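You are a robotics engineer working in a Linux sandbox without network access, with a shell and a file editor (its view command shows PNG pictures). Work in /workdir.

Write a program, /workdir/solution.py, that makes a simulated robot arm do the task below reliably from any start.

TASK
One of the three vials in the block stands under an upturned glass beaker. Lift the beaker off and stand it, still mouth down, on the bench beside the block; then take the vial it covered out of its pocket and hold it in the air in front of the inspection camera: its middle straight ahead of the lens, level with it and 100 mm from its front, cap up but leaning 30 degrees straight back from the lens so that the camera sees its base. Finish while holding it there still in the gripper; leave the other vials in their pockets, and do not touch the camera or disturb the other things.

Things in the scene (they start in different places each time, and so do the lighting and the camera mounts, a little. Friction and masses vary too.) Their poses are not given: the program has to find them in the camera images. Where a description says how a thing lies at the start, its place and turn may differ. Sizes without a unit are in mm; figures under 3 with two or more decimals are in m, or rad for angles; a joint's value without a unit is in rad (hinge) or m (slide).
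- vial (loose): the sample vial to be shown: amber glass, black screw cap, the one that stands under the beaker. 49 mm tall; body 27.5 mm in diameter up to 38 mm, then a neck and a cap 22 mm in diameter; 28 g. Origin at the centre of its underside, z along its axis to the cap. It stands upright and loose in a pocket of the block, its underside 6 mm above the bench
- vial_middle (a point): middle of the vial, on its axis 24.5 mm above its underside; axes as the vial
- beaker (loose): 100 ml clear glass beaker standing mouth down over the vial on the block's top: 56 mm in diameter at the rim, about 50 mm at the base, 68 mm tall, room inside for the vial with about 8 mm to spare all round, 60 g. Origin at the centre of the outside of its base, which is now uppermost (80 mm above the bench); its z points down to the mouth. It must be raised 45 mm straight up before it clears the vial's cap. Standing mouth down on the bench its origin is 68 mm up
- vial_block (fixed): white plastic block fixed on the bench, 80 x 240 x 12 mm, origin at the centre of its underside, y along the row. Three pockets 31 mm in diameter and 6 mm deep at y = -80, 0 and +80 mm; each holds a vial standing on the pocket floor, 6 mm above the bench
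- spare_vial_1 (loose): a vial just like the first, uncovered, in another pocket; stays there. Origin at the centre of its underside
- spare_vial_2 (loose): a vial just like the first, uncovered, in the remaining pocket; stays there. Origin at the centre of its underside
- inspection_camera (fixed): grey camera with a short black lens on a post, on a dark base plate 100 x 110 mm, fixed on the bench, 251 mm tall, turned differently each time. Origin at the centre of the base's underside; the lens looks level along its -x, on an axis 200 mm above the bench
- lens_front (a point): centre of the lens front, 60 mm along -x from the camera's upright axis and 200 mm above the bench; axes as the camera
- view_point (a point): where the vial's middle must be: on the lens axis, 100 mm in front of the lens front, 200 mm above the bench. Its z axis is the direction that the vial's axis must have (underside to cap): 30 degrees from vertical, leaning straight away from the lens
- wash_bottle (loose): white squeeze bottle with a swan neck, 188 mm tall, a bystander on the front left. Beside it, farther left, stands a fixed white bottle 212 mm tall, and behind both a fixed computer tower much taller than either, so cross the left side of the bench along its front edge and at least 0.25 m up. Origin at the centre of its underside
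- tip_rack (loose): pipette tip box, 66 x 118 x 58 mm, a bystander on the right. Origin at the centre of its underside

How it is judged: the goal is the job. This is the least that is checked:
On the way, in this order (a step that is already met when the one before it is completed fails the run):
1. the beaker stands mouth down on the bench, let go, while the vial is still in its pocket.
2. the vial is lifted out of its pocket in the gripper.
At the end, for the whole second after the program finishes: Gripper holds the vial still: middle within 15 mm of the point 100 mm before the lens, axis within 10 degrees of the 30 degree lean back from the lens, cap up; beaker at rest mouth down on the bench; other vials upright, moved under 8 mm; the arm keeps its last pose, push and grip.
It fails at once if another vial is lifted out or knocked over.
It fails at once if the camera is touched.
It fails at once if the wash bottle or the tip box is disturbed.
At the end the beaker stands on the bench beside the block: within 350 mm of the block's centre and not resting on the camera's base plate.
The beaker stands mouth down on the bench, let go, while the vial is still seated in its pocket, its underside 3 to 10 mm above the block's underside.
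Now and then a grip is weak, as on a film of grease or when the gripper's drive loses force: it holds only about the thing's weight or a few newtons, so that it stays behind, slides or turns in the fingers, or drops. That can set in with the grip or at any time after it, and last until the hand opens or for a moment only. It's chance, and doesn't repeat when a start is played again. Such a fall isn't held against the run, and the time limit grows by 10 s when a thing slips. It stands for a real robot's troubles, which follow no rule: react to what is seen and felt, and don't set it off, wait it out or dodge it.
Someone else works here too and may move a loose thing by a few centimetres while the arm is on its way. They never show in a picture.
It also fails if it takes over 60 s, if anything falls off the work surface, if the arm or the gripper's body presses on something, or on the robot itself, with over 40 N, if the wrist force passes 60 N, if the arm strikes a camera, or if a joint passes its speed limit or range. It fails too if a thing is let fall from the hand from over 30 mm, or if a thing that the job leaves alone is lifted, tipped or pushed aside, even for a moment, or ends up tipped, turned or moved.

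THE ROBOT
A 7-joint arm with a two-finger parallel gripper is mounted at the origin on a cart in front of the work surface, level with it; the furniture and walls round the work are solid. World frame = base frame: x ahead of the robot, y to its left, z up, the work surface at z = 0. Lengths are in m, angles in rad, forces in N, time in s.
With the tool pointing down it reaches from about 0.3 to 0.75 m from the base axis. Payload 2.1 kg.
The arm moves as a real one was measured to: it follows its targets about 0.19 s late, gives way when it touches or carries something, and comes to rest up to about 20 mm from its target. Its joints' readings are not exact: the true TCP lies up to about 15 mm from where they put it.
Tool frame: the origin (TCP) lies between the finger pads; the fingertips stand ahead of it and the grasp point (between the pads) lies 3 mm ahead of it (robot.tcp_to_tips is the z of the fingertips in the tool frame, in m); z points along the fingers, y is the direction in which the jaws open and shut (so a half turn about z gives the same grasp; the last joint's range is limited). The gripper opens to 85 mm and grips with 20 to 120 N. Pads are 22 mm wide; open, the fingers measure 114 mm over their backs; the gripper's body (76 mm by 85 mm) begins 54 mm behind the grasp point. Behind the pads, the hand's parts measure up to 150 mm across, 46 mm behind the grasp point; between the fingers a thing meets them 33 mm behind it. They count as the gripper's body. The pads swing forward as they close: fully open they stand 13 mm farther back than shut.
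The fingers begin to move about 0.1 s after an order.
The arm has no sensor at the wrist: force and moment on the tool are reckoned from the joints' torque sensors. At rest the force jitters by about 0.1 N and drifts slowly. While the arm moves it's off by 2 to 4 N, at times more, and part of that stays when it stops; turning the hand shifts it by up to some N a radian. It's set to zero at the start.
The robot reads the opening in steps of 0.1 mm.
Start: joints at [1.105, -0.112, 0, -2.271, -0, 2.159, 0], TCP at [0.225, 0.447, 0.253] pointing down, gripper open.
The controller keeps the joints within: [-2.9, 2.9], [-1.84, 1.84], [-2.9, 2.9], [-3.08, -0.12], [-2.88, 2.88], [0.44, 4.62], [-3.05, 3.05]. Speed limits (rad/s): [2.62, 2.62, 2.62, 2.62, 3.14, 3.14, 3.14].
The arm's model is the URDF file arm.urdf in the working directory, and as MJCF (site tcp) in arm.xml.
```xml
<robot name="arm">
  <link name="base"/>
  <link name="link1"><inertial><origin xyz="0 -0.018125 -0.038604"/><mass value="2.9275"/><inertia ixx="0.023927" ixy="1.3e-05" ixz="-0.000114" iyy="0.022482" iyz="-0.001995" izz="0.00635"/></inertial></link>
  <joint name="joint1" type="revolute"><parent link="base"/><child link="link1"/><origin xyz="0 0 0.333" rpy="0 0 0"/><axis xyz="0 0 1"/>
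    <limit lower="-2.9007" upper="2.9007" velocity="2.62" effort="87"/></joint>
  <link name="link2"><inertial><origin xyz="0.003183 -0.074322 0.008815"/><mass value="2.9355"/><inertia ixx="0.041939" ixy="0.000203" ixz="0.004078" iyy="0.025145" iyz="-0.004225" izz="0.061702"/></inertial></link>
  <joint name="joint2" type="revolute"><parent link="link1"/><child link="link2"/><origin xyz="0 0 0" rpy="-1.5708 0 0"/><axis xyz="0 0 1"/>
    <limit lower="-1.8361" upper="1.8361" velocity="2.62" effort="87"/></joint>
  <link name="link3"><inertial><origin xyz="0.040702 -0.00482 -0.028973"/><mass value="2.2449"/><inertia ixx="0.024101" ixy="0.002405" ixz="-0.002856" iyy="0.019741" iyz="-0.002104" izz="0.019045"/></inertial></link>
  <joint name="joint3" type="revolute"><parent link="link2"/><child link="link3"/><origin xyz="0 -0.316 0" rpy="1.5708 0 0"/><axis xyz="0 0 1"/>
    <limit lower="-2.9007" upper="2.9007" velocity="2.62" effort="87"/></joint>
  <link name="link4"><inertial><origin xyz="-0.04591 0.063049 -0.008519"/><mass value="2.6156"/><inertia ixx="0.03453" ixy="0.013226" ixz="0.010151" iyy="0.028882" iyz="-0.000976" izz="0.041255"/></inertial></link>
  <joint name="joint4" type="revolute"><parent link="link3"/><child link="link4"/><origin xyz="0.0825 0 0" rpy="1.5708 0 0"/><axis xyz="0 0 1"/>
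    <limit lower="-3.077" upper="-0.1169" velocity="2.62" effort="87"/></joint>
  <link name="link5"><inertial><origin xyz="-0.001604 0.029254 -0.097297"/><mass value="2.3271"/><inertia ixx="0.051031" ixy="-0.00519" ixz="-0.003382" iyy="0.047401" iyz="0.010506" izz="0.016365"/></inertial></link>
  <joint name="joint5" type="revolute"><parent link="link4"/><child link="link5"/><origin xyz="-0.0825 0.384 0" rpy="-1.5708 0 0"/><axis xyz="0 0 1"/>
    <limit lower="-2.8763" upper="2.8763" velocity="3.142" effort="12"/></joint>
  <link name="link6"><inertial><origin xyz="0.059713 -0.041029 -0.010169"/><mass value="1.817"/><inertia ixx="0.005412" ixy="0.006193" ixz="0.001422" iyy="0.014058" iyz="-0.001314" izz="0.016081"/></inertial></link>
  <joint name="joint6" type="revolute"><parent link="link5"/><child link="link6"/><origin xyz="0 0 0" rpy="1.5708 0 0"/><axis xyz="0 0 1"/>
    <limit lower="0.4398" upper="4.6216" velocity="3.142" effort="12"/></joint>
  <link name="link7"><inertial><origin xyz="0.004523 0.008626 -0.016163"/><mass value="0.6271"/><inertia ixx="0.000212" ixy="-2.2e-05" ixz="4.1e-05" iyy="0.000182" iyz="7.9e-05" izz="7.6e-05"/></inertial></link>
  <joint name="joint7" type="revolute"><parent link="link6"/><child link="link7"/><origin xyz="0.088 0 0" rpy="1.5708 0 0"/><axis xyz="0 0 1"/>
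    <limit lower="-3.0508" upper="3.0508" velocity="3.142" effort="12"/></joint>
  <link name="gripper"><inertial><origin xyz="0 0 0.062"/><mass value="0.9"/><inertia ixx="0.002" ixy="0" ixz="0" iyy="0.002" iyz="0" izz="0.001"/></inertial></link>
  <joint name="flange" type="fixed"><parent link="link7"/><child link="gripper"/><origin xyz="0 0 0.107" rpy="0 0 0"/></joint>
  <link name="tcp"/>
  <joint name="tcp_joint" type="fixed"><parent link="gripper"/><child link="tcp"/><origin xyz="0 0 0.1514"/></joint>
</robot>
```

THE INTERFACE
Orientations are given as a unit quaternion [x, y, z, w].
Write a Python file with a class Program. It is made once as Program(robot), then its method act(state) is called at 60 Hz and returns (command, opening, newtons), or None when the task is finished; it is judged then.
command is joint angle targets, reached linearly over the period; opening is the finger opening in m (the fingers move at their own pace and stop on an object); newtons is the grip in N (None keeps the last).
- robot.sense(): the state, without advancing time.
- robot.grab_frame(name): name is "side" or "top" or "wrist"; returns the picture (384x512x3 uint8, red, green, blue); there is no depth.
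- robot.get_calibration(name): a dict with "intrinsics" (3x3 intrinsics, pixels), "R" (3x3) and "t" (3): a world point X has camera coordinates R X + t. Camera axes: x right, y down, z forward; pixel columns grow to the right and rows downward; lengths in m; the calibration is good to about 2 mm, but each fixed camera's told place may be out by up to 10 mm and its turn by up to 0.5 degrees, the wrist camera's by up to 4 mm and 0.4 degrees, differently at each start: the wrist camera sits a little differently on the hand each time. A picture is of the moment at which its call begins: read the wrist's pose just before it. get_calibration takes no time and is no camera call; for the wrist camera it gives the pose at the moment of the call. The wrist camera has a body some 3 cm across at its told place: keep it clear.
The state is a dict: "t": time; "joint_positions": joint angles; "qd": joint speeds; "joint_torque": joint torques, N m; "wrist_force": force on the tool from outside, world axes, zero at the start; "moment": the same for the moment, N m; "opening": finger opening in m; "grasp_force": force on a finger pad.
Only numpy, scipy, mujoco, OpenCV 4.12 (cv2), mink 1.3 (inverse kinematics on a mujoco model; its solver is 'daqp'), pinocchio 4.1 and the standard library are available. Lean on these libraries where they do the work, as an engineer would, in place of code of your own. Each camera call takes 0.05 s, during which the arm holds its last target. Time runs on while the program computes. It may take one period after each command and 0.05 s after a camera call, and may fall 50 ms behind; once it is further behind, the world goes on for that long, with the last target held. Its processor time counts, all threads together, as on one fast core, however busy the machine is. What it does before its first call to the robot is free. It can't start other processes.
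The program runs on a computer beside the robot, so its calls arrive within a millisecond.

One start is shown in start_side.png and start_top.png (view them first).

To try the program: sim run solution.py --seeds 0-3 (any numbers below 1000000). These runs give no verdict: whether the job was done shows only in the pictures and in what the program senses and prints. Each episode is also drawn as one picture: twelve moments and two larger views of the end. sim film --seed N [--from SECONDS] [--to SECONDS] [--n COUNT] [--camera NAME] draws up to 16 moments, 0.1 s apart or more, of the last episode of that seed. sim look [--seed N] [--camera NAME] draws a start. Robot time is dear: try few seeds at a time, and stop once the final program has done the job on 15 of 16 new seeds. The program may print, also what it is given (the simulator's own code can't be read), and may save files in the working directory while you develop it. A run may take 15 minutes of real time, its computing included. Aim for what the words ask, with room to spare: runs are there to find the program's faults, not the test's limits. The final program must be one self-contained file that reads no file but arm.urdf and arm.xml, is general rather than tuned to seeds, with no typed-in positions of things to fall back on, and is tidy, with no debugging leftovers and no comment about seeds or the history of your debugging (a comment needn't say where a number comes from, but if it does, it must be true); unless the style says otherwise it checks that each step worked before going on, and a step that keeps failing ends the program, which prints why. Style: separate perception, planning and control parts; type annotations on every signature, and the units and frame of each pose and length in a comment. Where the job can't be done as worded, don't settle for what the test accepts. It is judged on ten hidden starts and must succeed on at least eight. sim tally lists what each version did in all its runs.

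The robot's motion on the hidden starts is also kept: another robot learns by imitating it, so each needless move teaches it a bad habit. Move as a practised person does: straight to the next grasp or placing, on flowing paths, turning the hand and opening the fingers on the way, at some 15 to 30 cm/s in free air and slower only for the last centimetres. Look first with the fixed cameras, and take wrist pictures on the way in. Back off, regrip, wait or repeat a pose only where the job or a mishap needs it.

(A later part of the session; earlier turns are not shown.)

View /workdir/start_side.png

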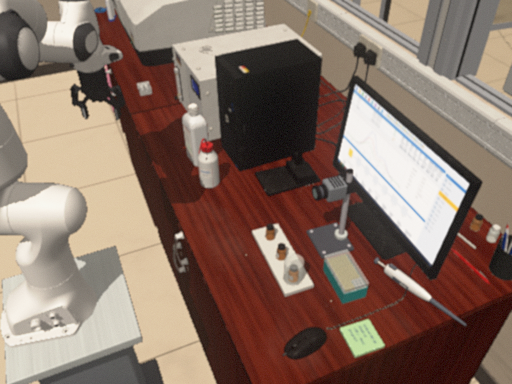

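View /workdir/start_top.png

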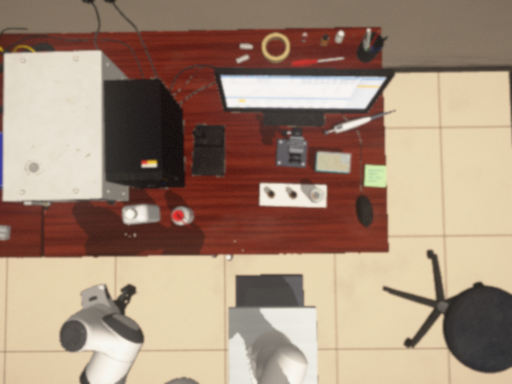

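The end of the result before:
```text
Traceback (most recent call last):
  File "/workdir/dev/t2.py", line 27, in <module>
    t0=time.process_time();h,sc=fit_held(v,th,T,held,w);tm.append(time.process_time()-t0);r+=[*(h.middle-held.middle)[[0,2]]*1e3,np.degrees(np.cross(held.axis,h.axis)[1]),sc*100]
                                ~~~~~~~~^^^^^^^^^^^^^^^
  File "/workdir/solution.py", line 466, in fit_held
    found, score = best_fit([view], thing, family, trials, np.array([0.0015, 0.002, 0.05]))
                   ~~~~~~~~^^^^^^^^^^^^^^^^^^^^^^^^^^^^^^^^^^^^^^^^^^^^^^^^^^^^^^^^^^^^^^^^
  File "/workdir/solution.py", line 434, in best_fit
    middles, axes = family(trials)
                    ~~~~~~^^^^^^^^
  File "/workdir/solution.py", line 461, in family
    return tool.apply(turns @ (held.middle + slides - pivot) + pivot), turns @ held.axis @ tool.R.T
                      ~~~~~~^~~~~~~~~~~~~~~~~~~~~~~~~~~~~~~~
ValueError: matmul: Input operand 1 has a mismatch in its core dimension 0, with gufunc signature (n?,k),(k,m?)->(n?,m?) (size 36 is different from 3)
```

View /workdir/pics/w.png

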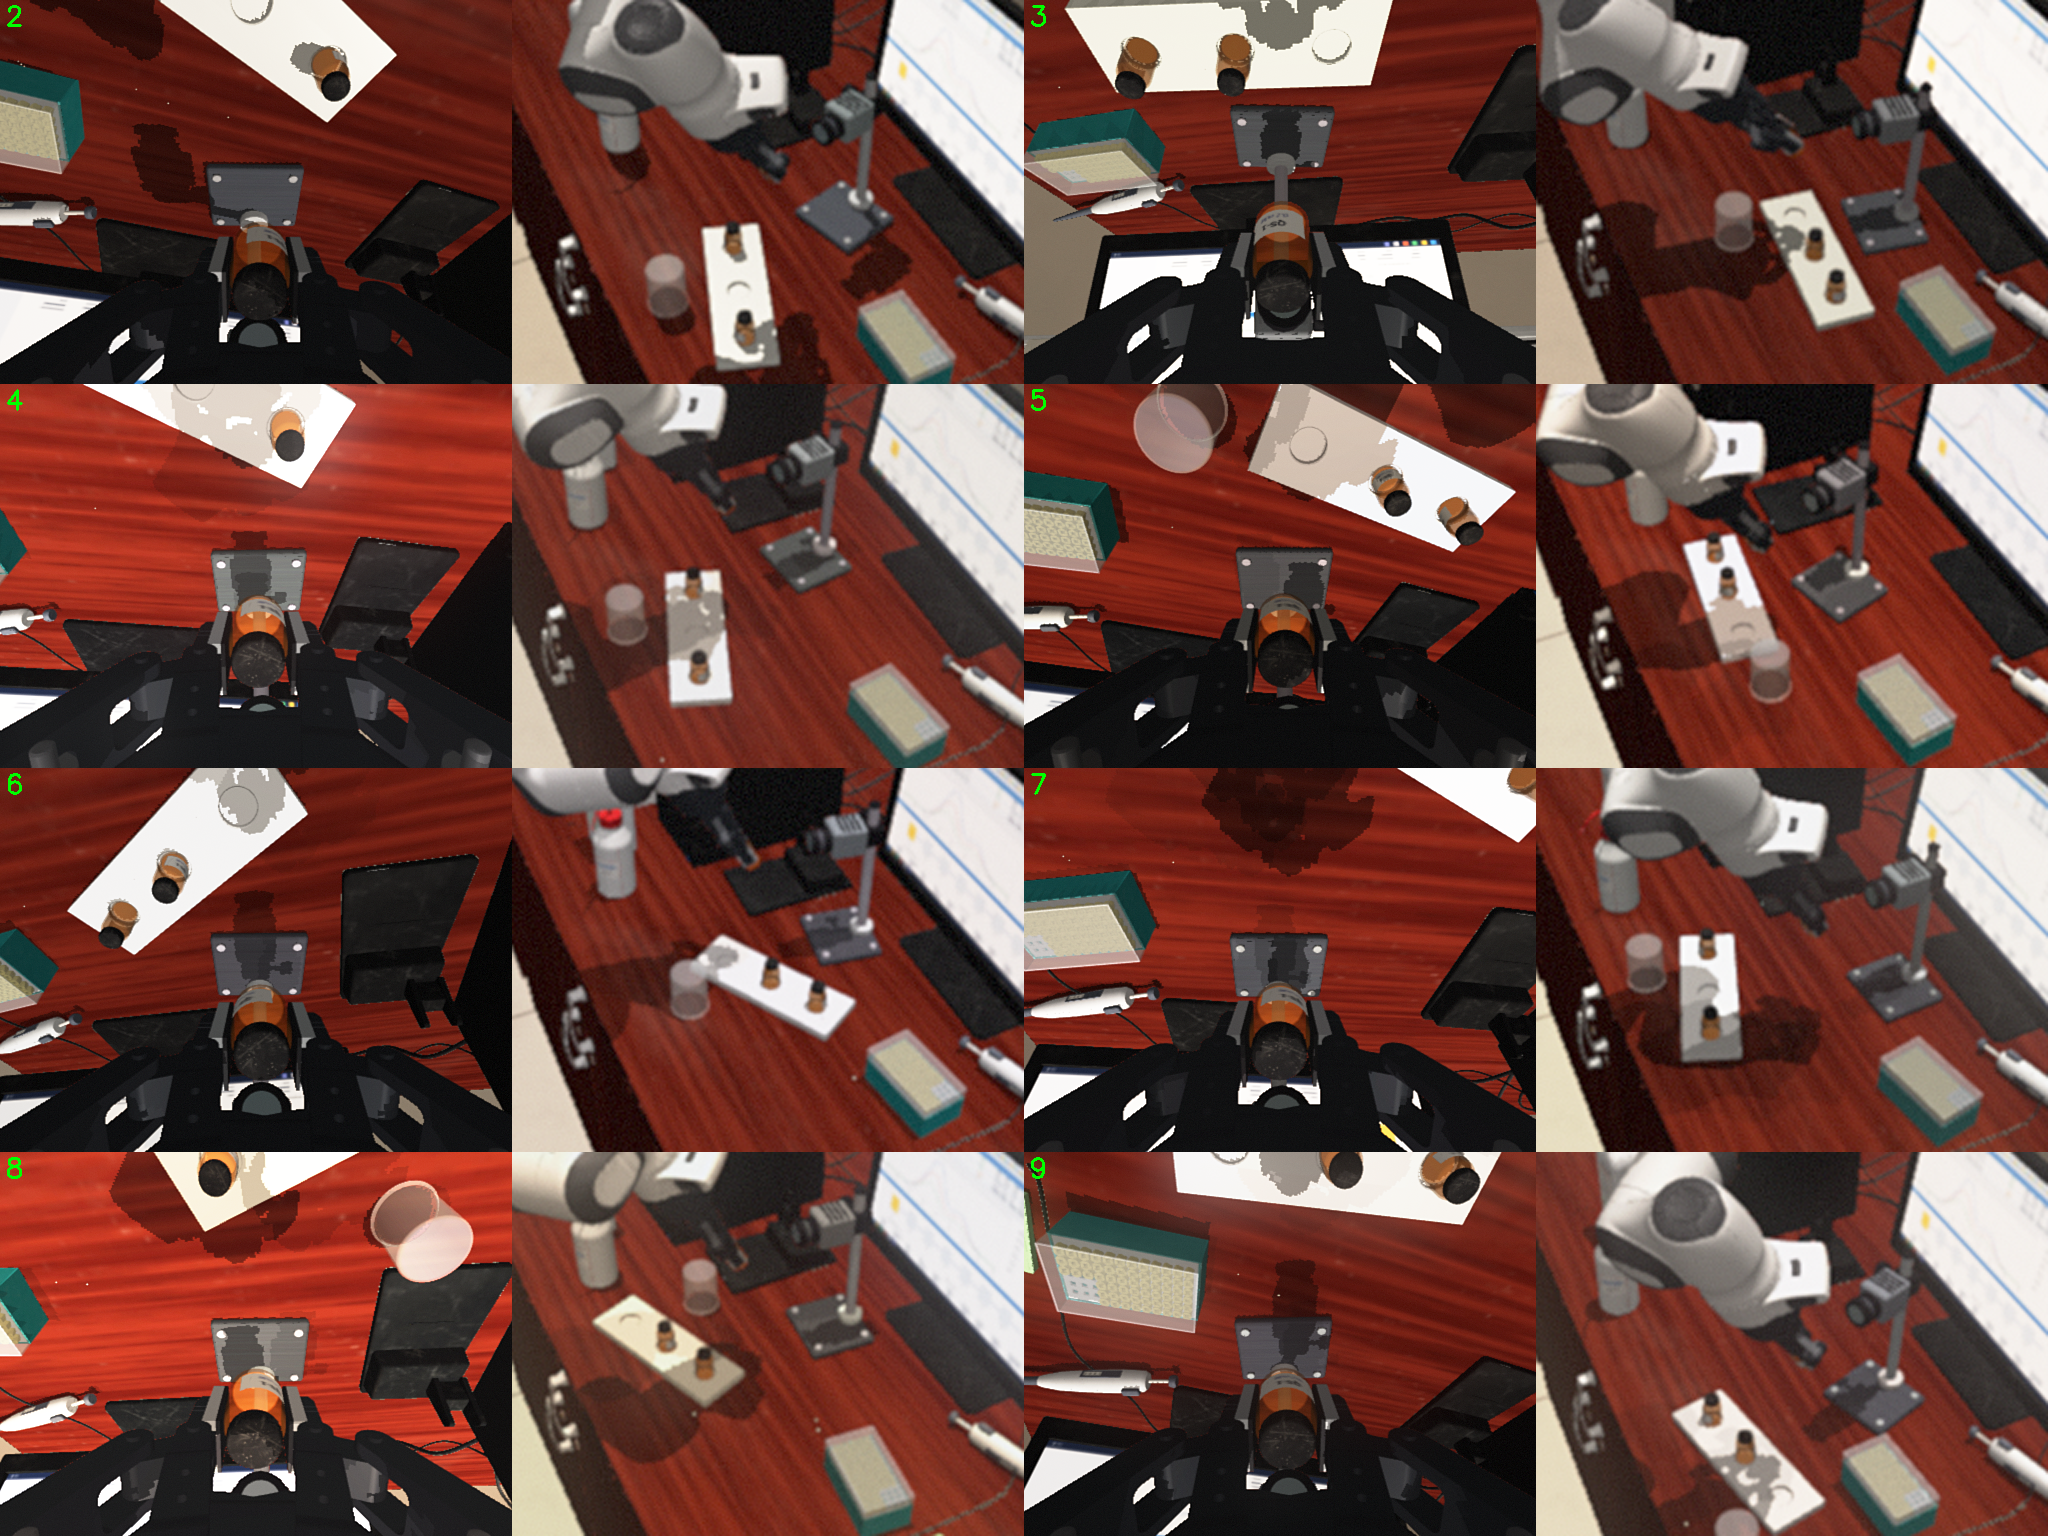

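```bash
cd /workdir; python - <<'E'
s=open('src/c_things.py').read()
a=s.index("        turns = Rotation.from_rotvec(np.outer(values[:, 2]");b=s.index("    return found.moved(tool.inverse())")
s=s[:a]+'''        turns = Rotation.from_rotvec(np.outer(values[:, 3], [0, 1, 0]))
        middles = turns.apply(held.middle * [1, 0, 1] + values[:, :3] - pivot) + pivot
        return tool.apply(middles), turns.apply(held.axis) @ tool.R.T

    pivot = np.array([0.0, 0.0, 0.008])
    trials = (grid([-0.004, 0, 0.004], [0], np.arange(-0.009, 0.04, 0.003), np.radians(np.arange(-36, 37, 6)))
              if widely else grid([-0.002, 0, 0.002], [0], [-0.003, 0, 0.003, 0.006], np.radians([-3, 0, 3])))
    found, score = best_fit([view], thing, family, trials, np.array([0.0015, 0.0004, 0.002, 0.05]))
'''+s[b:]
open('src/c_things.py','w').write(s)
E
cat src/*.py > solution.py; OMP_NUM_THREADS=1 python dev/t2.py
```

```text
1 [ 0.3 -0.9] 0.49 | [0.5 1.8] 0.36 | [-0.4  1.5] 0.42 | [-0.4  1.7] 0.43 | [-0.7  2.5] 0.13 | [-0.2  1.2] 0.86 | [-0.8  1.1] 0.89 | [-0.5  1.3] 0.82 [16.7 11.4]
    beaker [-0.5 -1.2 -1.7 37.  -0.3 -1.2  1.6 37.5] [ 3.3  9.6  4.7 57.9  6.5 14.5  3.5 57.9]
    vial [ 2.2  6.7 -1.7 65.7  2.7  8.1 -2.9 70.2] [ 3.8  9.4  2.4 84.5  4.7 10.6  2.  86.5]
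2 [ 2.6 -0.9] 0.44 | [0.5 1.1] 0.44 | [1.4 0.7] 0.53 | [ 0.2 -0. ] 0.38 | [2.7 2.3] 0.14 | [1.4 0.3] 0.87 | [-0.2  1.5] 0.92 | [0.5 0.6] 0.81 [15.6 11.2]
    beaker [ 1.1 -1.5 -0.9 33.8  1.2 -1.1 -0.6 33.5] [ 5.3  8.8  3.5 54.5  7.8 18.4  6.6 54.9]
    vial [ 3.3  6.3 -3.9 60.9  3.5  7.5 -4.1 62. ] [ 4.9  8.2  1.8 89.1  5.3  9.9  1.9 89.5]
3 [-2.2  1.4] 0.47 | [-2.4  0.3] 0.42 | [-2.  1.] 0.57 | [-2.   0.8] 0.48 | [0.1 3.3] 0.24 | [0.5 1.7] 0.88 | [ 0.4 -0. ] 0.87 | [0.1 0.2] 0.82 [13.9  9.6]
    beaker [-1.9  0.6  0.7 38.8 -1.4  1.5 -4.2 38.9] [-0.1  3.3  3.4 52.8  6.  10.3  2.9 54.5]
    vial [ 1.8  5.1 -4.8 71.7  5.5 10.9  1.7 75.6] [ 5.1 10.3  4.7 82.5  7.  14.   3.2 86.2]
4 [2.1 1.7] 0.53 | [1.4 0.8] 0.38 | [1. 2.] 0.48 | [2.1 2. ] 0.43 | [-3.8  3.5] 0.10 | [0.6 0.2] 0.90 | [-0.5  2.2] 0.94 | [-0.4  1.2] 0.92 [16.3 11.5]
    beaker [-0.8 -1.2  0.3 37.6 -0.5  1.4  1.8 39.2] [ 1.7  7.3  2.6 57.8  6.7 19.2  5.9 57.7]
    vial [ 3.6  6.8 -3.3 69.   3.9  8.2 -4.2 70.8] [ 4.8  9.   0.6 87.3  5.2 10.4  0.4 88.3]
5 [-1.7 -0.4] 0.39 | [0.2 0.3] 0.36 | [-1.8  1.9] 0.35 | [-2.   1.7] 0.37 | [-1.3  1.5] 0.61 | [-0.3  0.4] 0.98 | [-0.4  1. ] 0.96 | [-0.4  1.2] 0.94 [15.9 11.2]
    beaker [-1.8 -2.8  2.2 33.7 -1.4 -2.1  2.3 36.3] [ 3.1  9.7  5.1 60.2  4.5 20.8 13.1 60.3]
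    vial [ 3.1  6.4 -3.6 71.6  3.3  6.5 -3.4 71.5] [ 4.   8.8  0.9 86.6  4.3 10.   0.4 87.9]
6 [ 3.7 -5.4] 0.28 | [-2.9 -1. ] 0.38 | [-2.3 -1.3] 0.37 | [-2.4 -0.9] 0.36 | [-1.2  2.2] 0.15 | [-1.6  0.2] 0.81 | [-0.8 -0.1] 0.93 | [-1.2  0.9] 0.85 [15.3 10.7]
    beaker [ 0.9  1.6  1.3 39.4  0.9  1.5  0.8 39.7] [ 4.2  6.2  5.7 69.8  6.6 16.5  6.  69. ]
    vial [ 3.5  7.9 -1.7 70.1  4.   8.5 -2.8 71.8] [ 5.5 10.   3.  91.7  5.8 10.8  2.8 94.1]
7 [2.7 0.8] 0.54 | [0.4 0.8] 0.39 | [1.7 0.2] 0.50 | [1.5 0.3] 0.52 | [11.5 11. ] 0.09 | [ 1.  -0.7] 0.67 | [-0.8  0.8] 0.95 | [-0.6  0.6] 0.83 [16.  11.7]
    beaker [-0.6  0.3  1.3 37.  -0.4  1.5  0.9 38.5] [ 3.4  8.5  4.6 56.   6.  15.2  4.4 55.8]
    vial [ 3.4  7.3 -3.4 67.8  3.5  7.9 -3.5 67.1] [ 4.9  8.7  1.4 86.3  6.  10.9  1.  86.1]
8 [-1.1  0.2] 0.43 | [-4.3 -1.4] 0.45 | [-4.2 -0.1] 0.45 | [-3.9  0.4] 0.48 | [ 0.7 -0.2] 0.87 | [-0.5  1. ] 0.97 | [-0.3  0.4] 0.86 | [-0.6  0.2] 0.93 [14.9 10.4]
    beaker [-0.7 -1.6  0.7 40.7 -0.6 -1.2 -3.3 37.2] [ 2.2  5.4  5.2 65.1  6.8 22.  12.6 65.5]
    vial [ 2.8  4.3 -3.4 64.7  3.7  6.8 -3.7 67.2] [ 4.9  7.6  1.9 87.4  5.6  8.4  1.  88.1]
9 [-2.6  0.8] 0.44 | [-2.5  2.5] 0.54 | [-3.5  2.9] 0.46 | [-0.2  2.4] 0.43 | [-9.8 -2.7] 0.12 | [1.4 1.4] 0.76 | [-0.3  1.3] 0.85 | [-0.2  1.3] 0.86 [13.3  8.9]
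    beaker [-2.8 -5.7  0.1 35.  -2.8 -4.8 -4.9 34.9] [ 2.5  8.7  4.5 57.9  4.6 10.6  4.  59. ]
    vial [ 2.9  3.7 -3.8 63.6  4.3  5.6 -5.2 64.3] [ 5.1  6.1  0.3 77.3  5.5  8.7 -0.1 80.7]
```

View /workdir/pics/w.png

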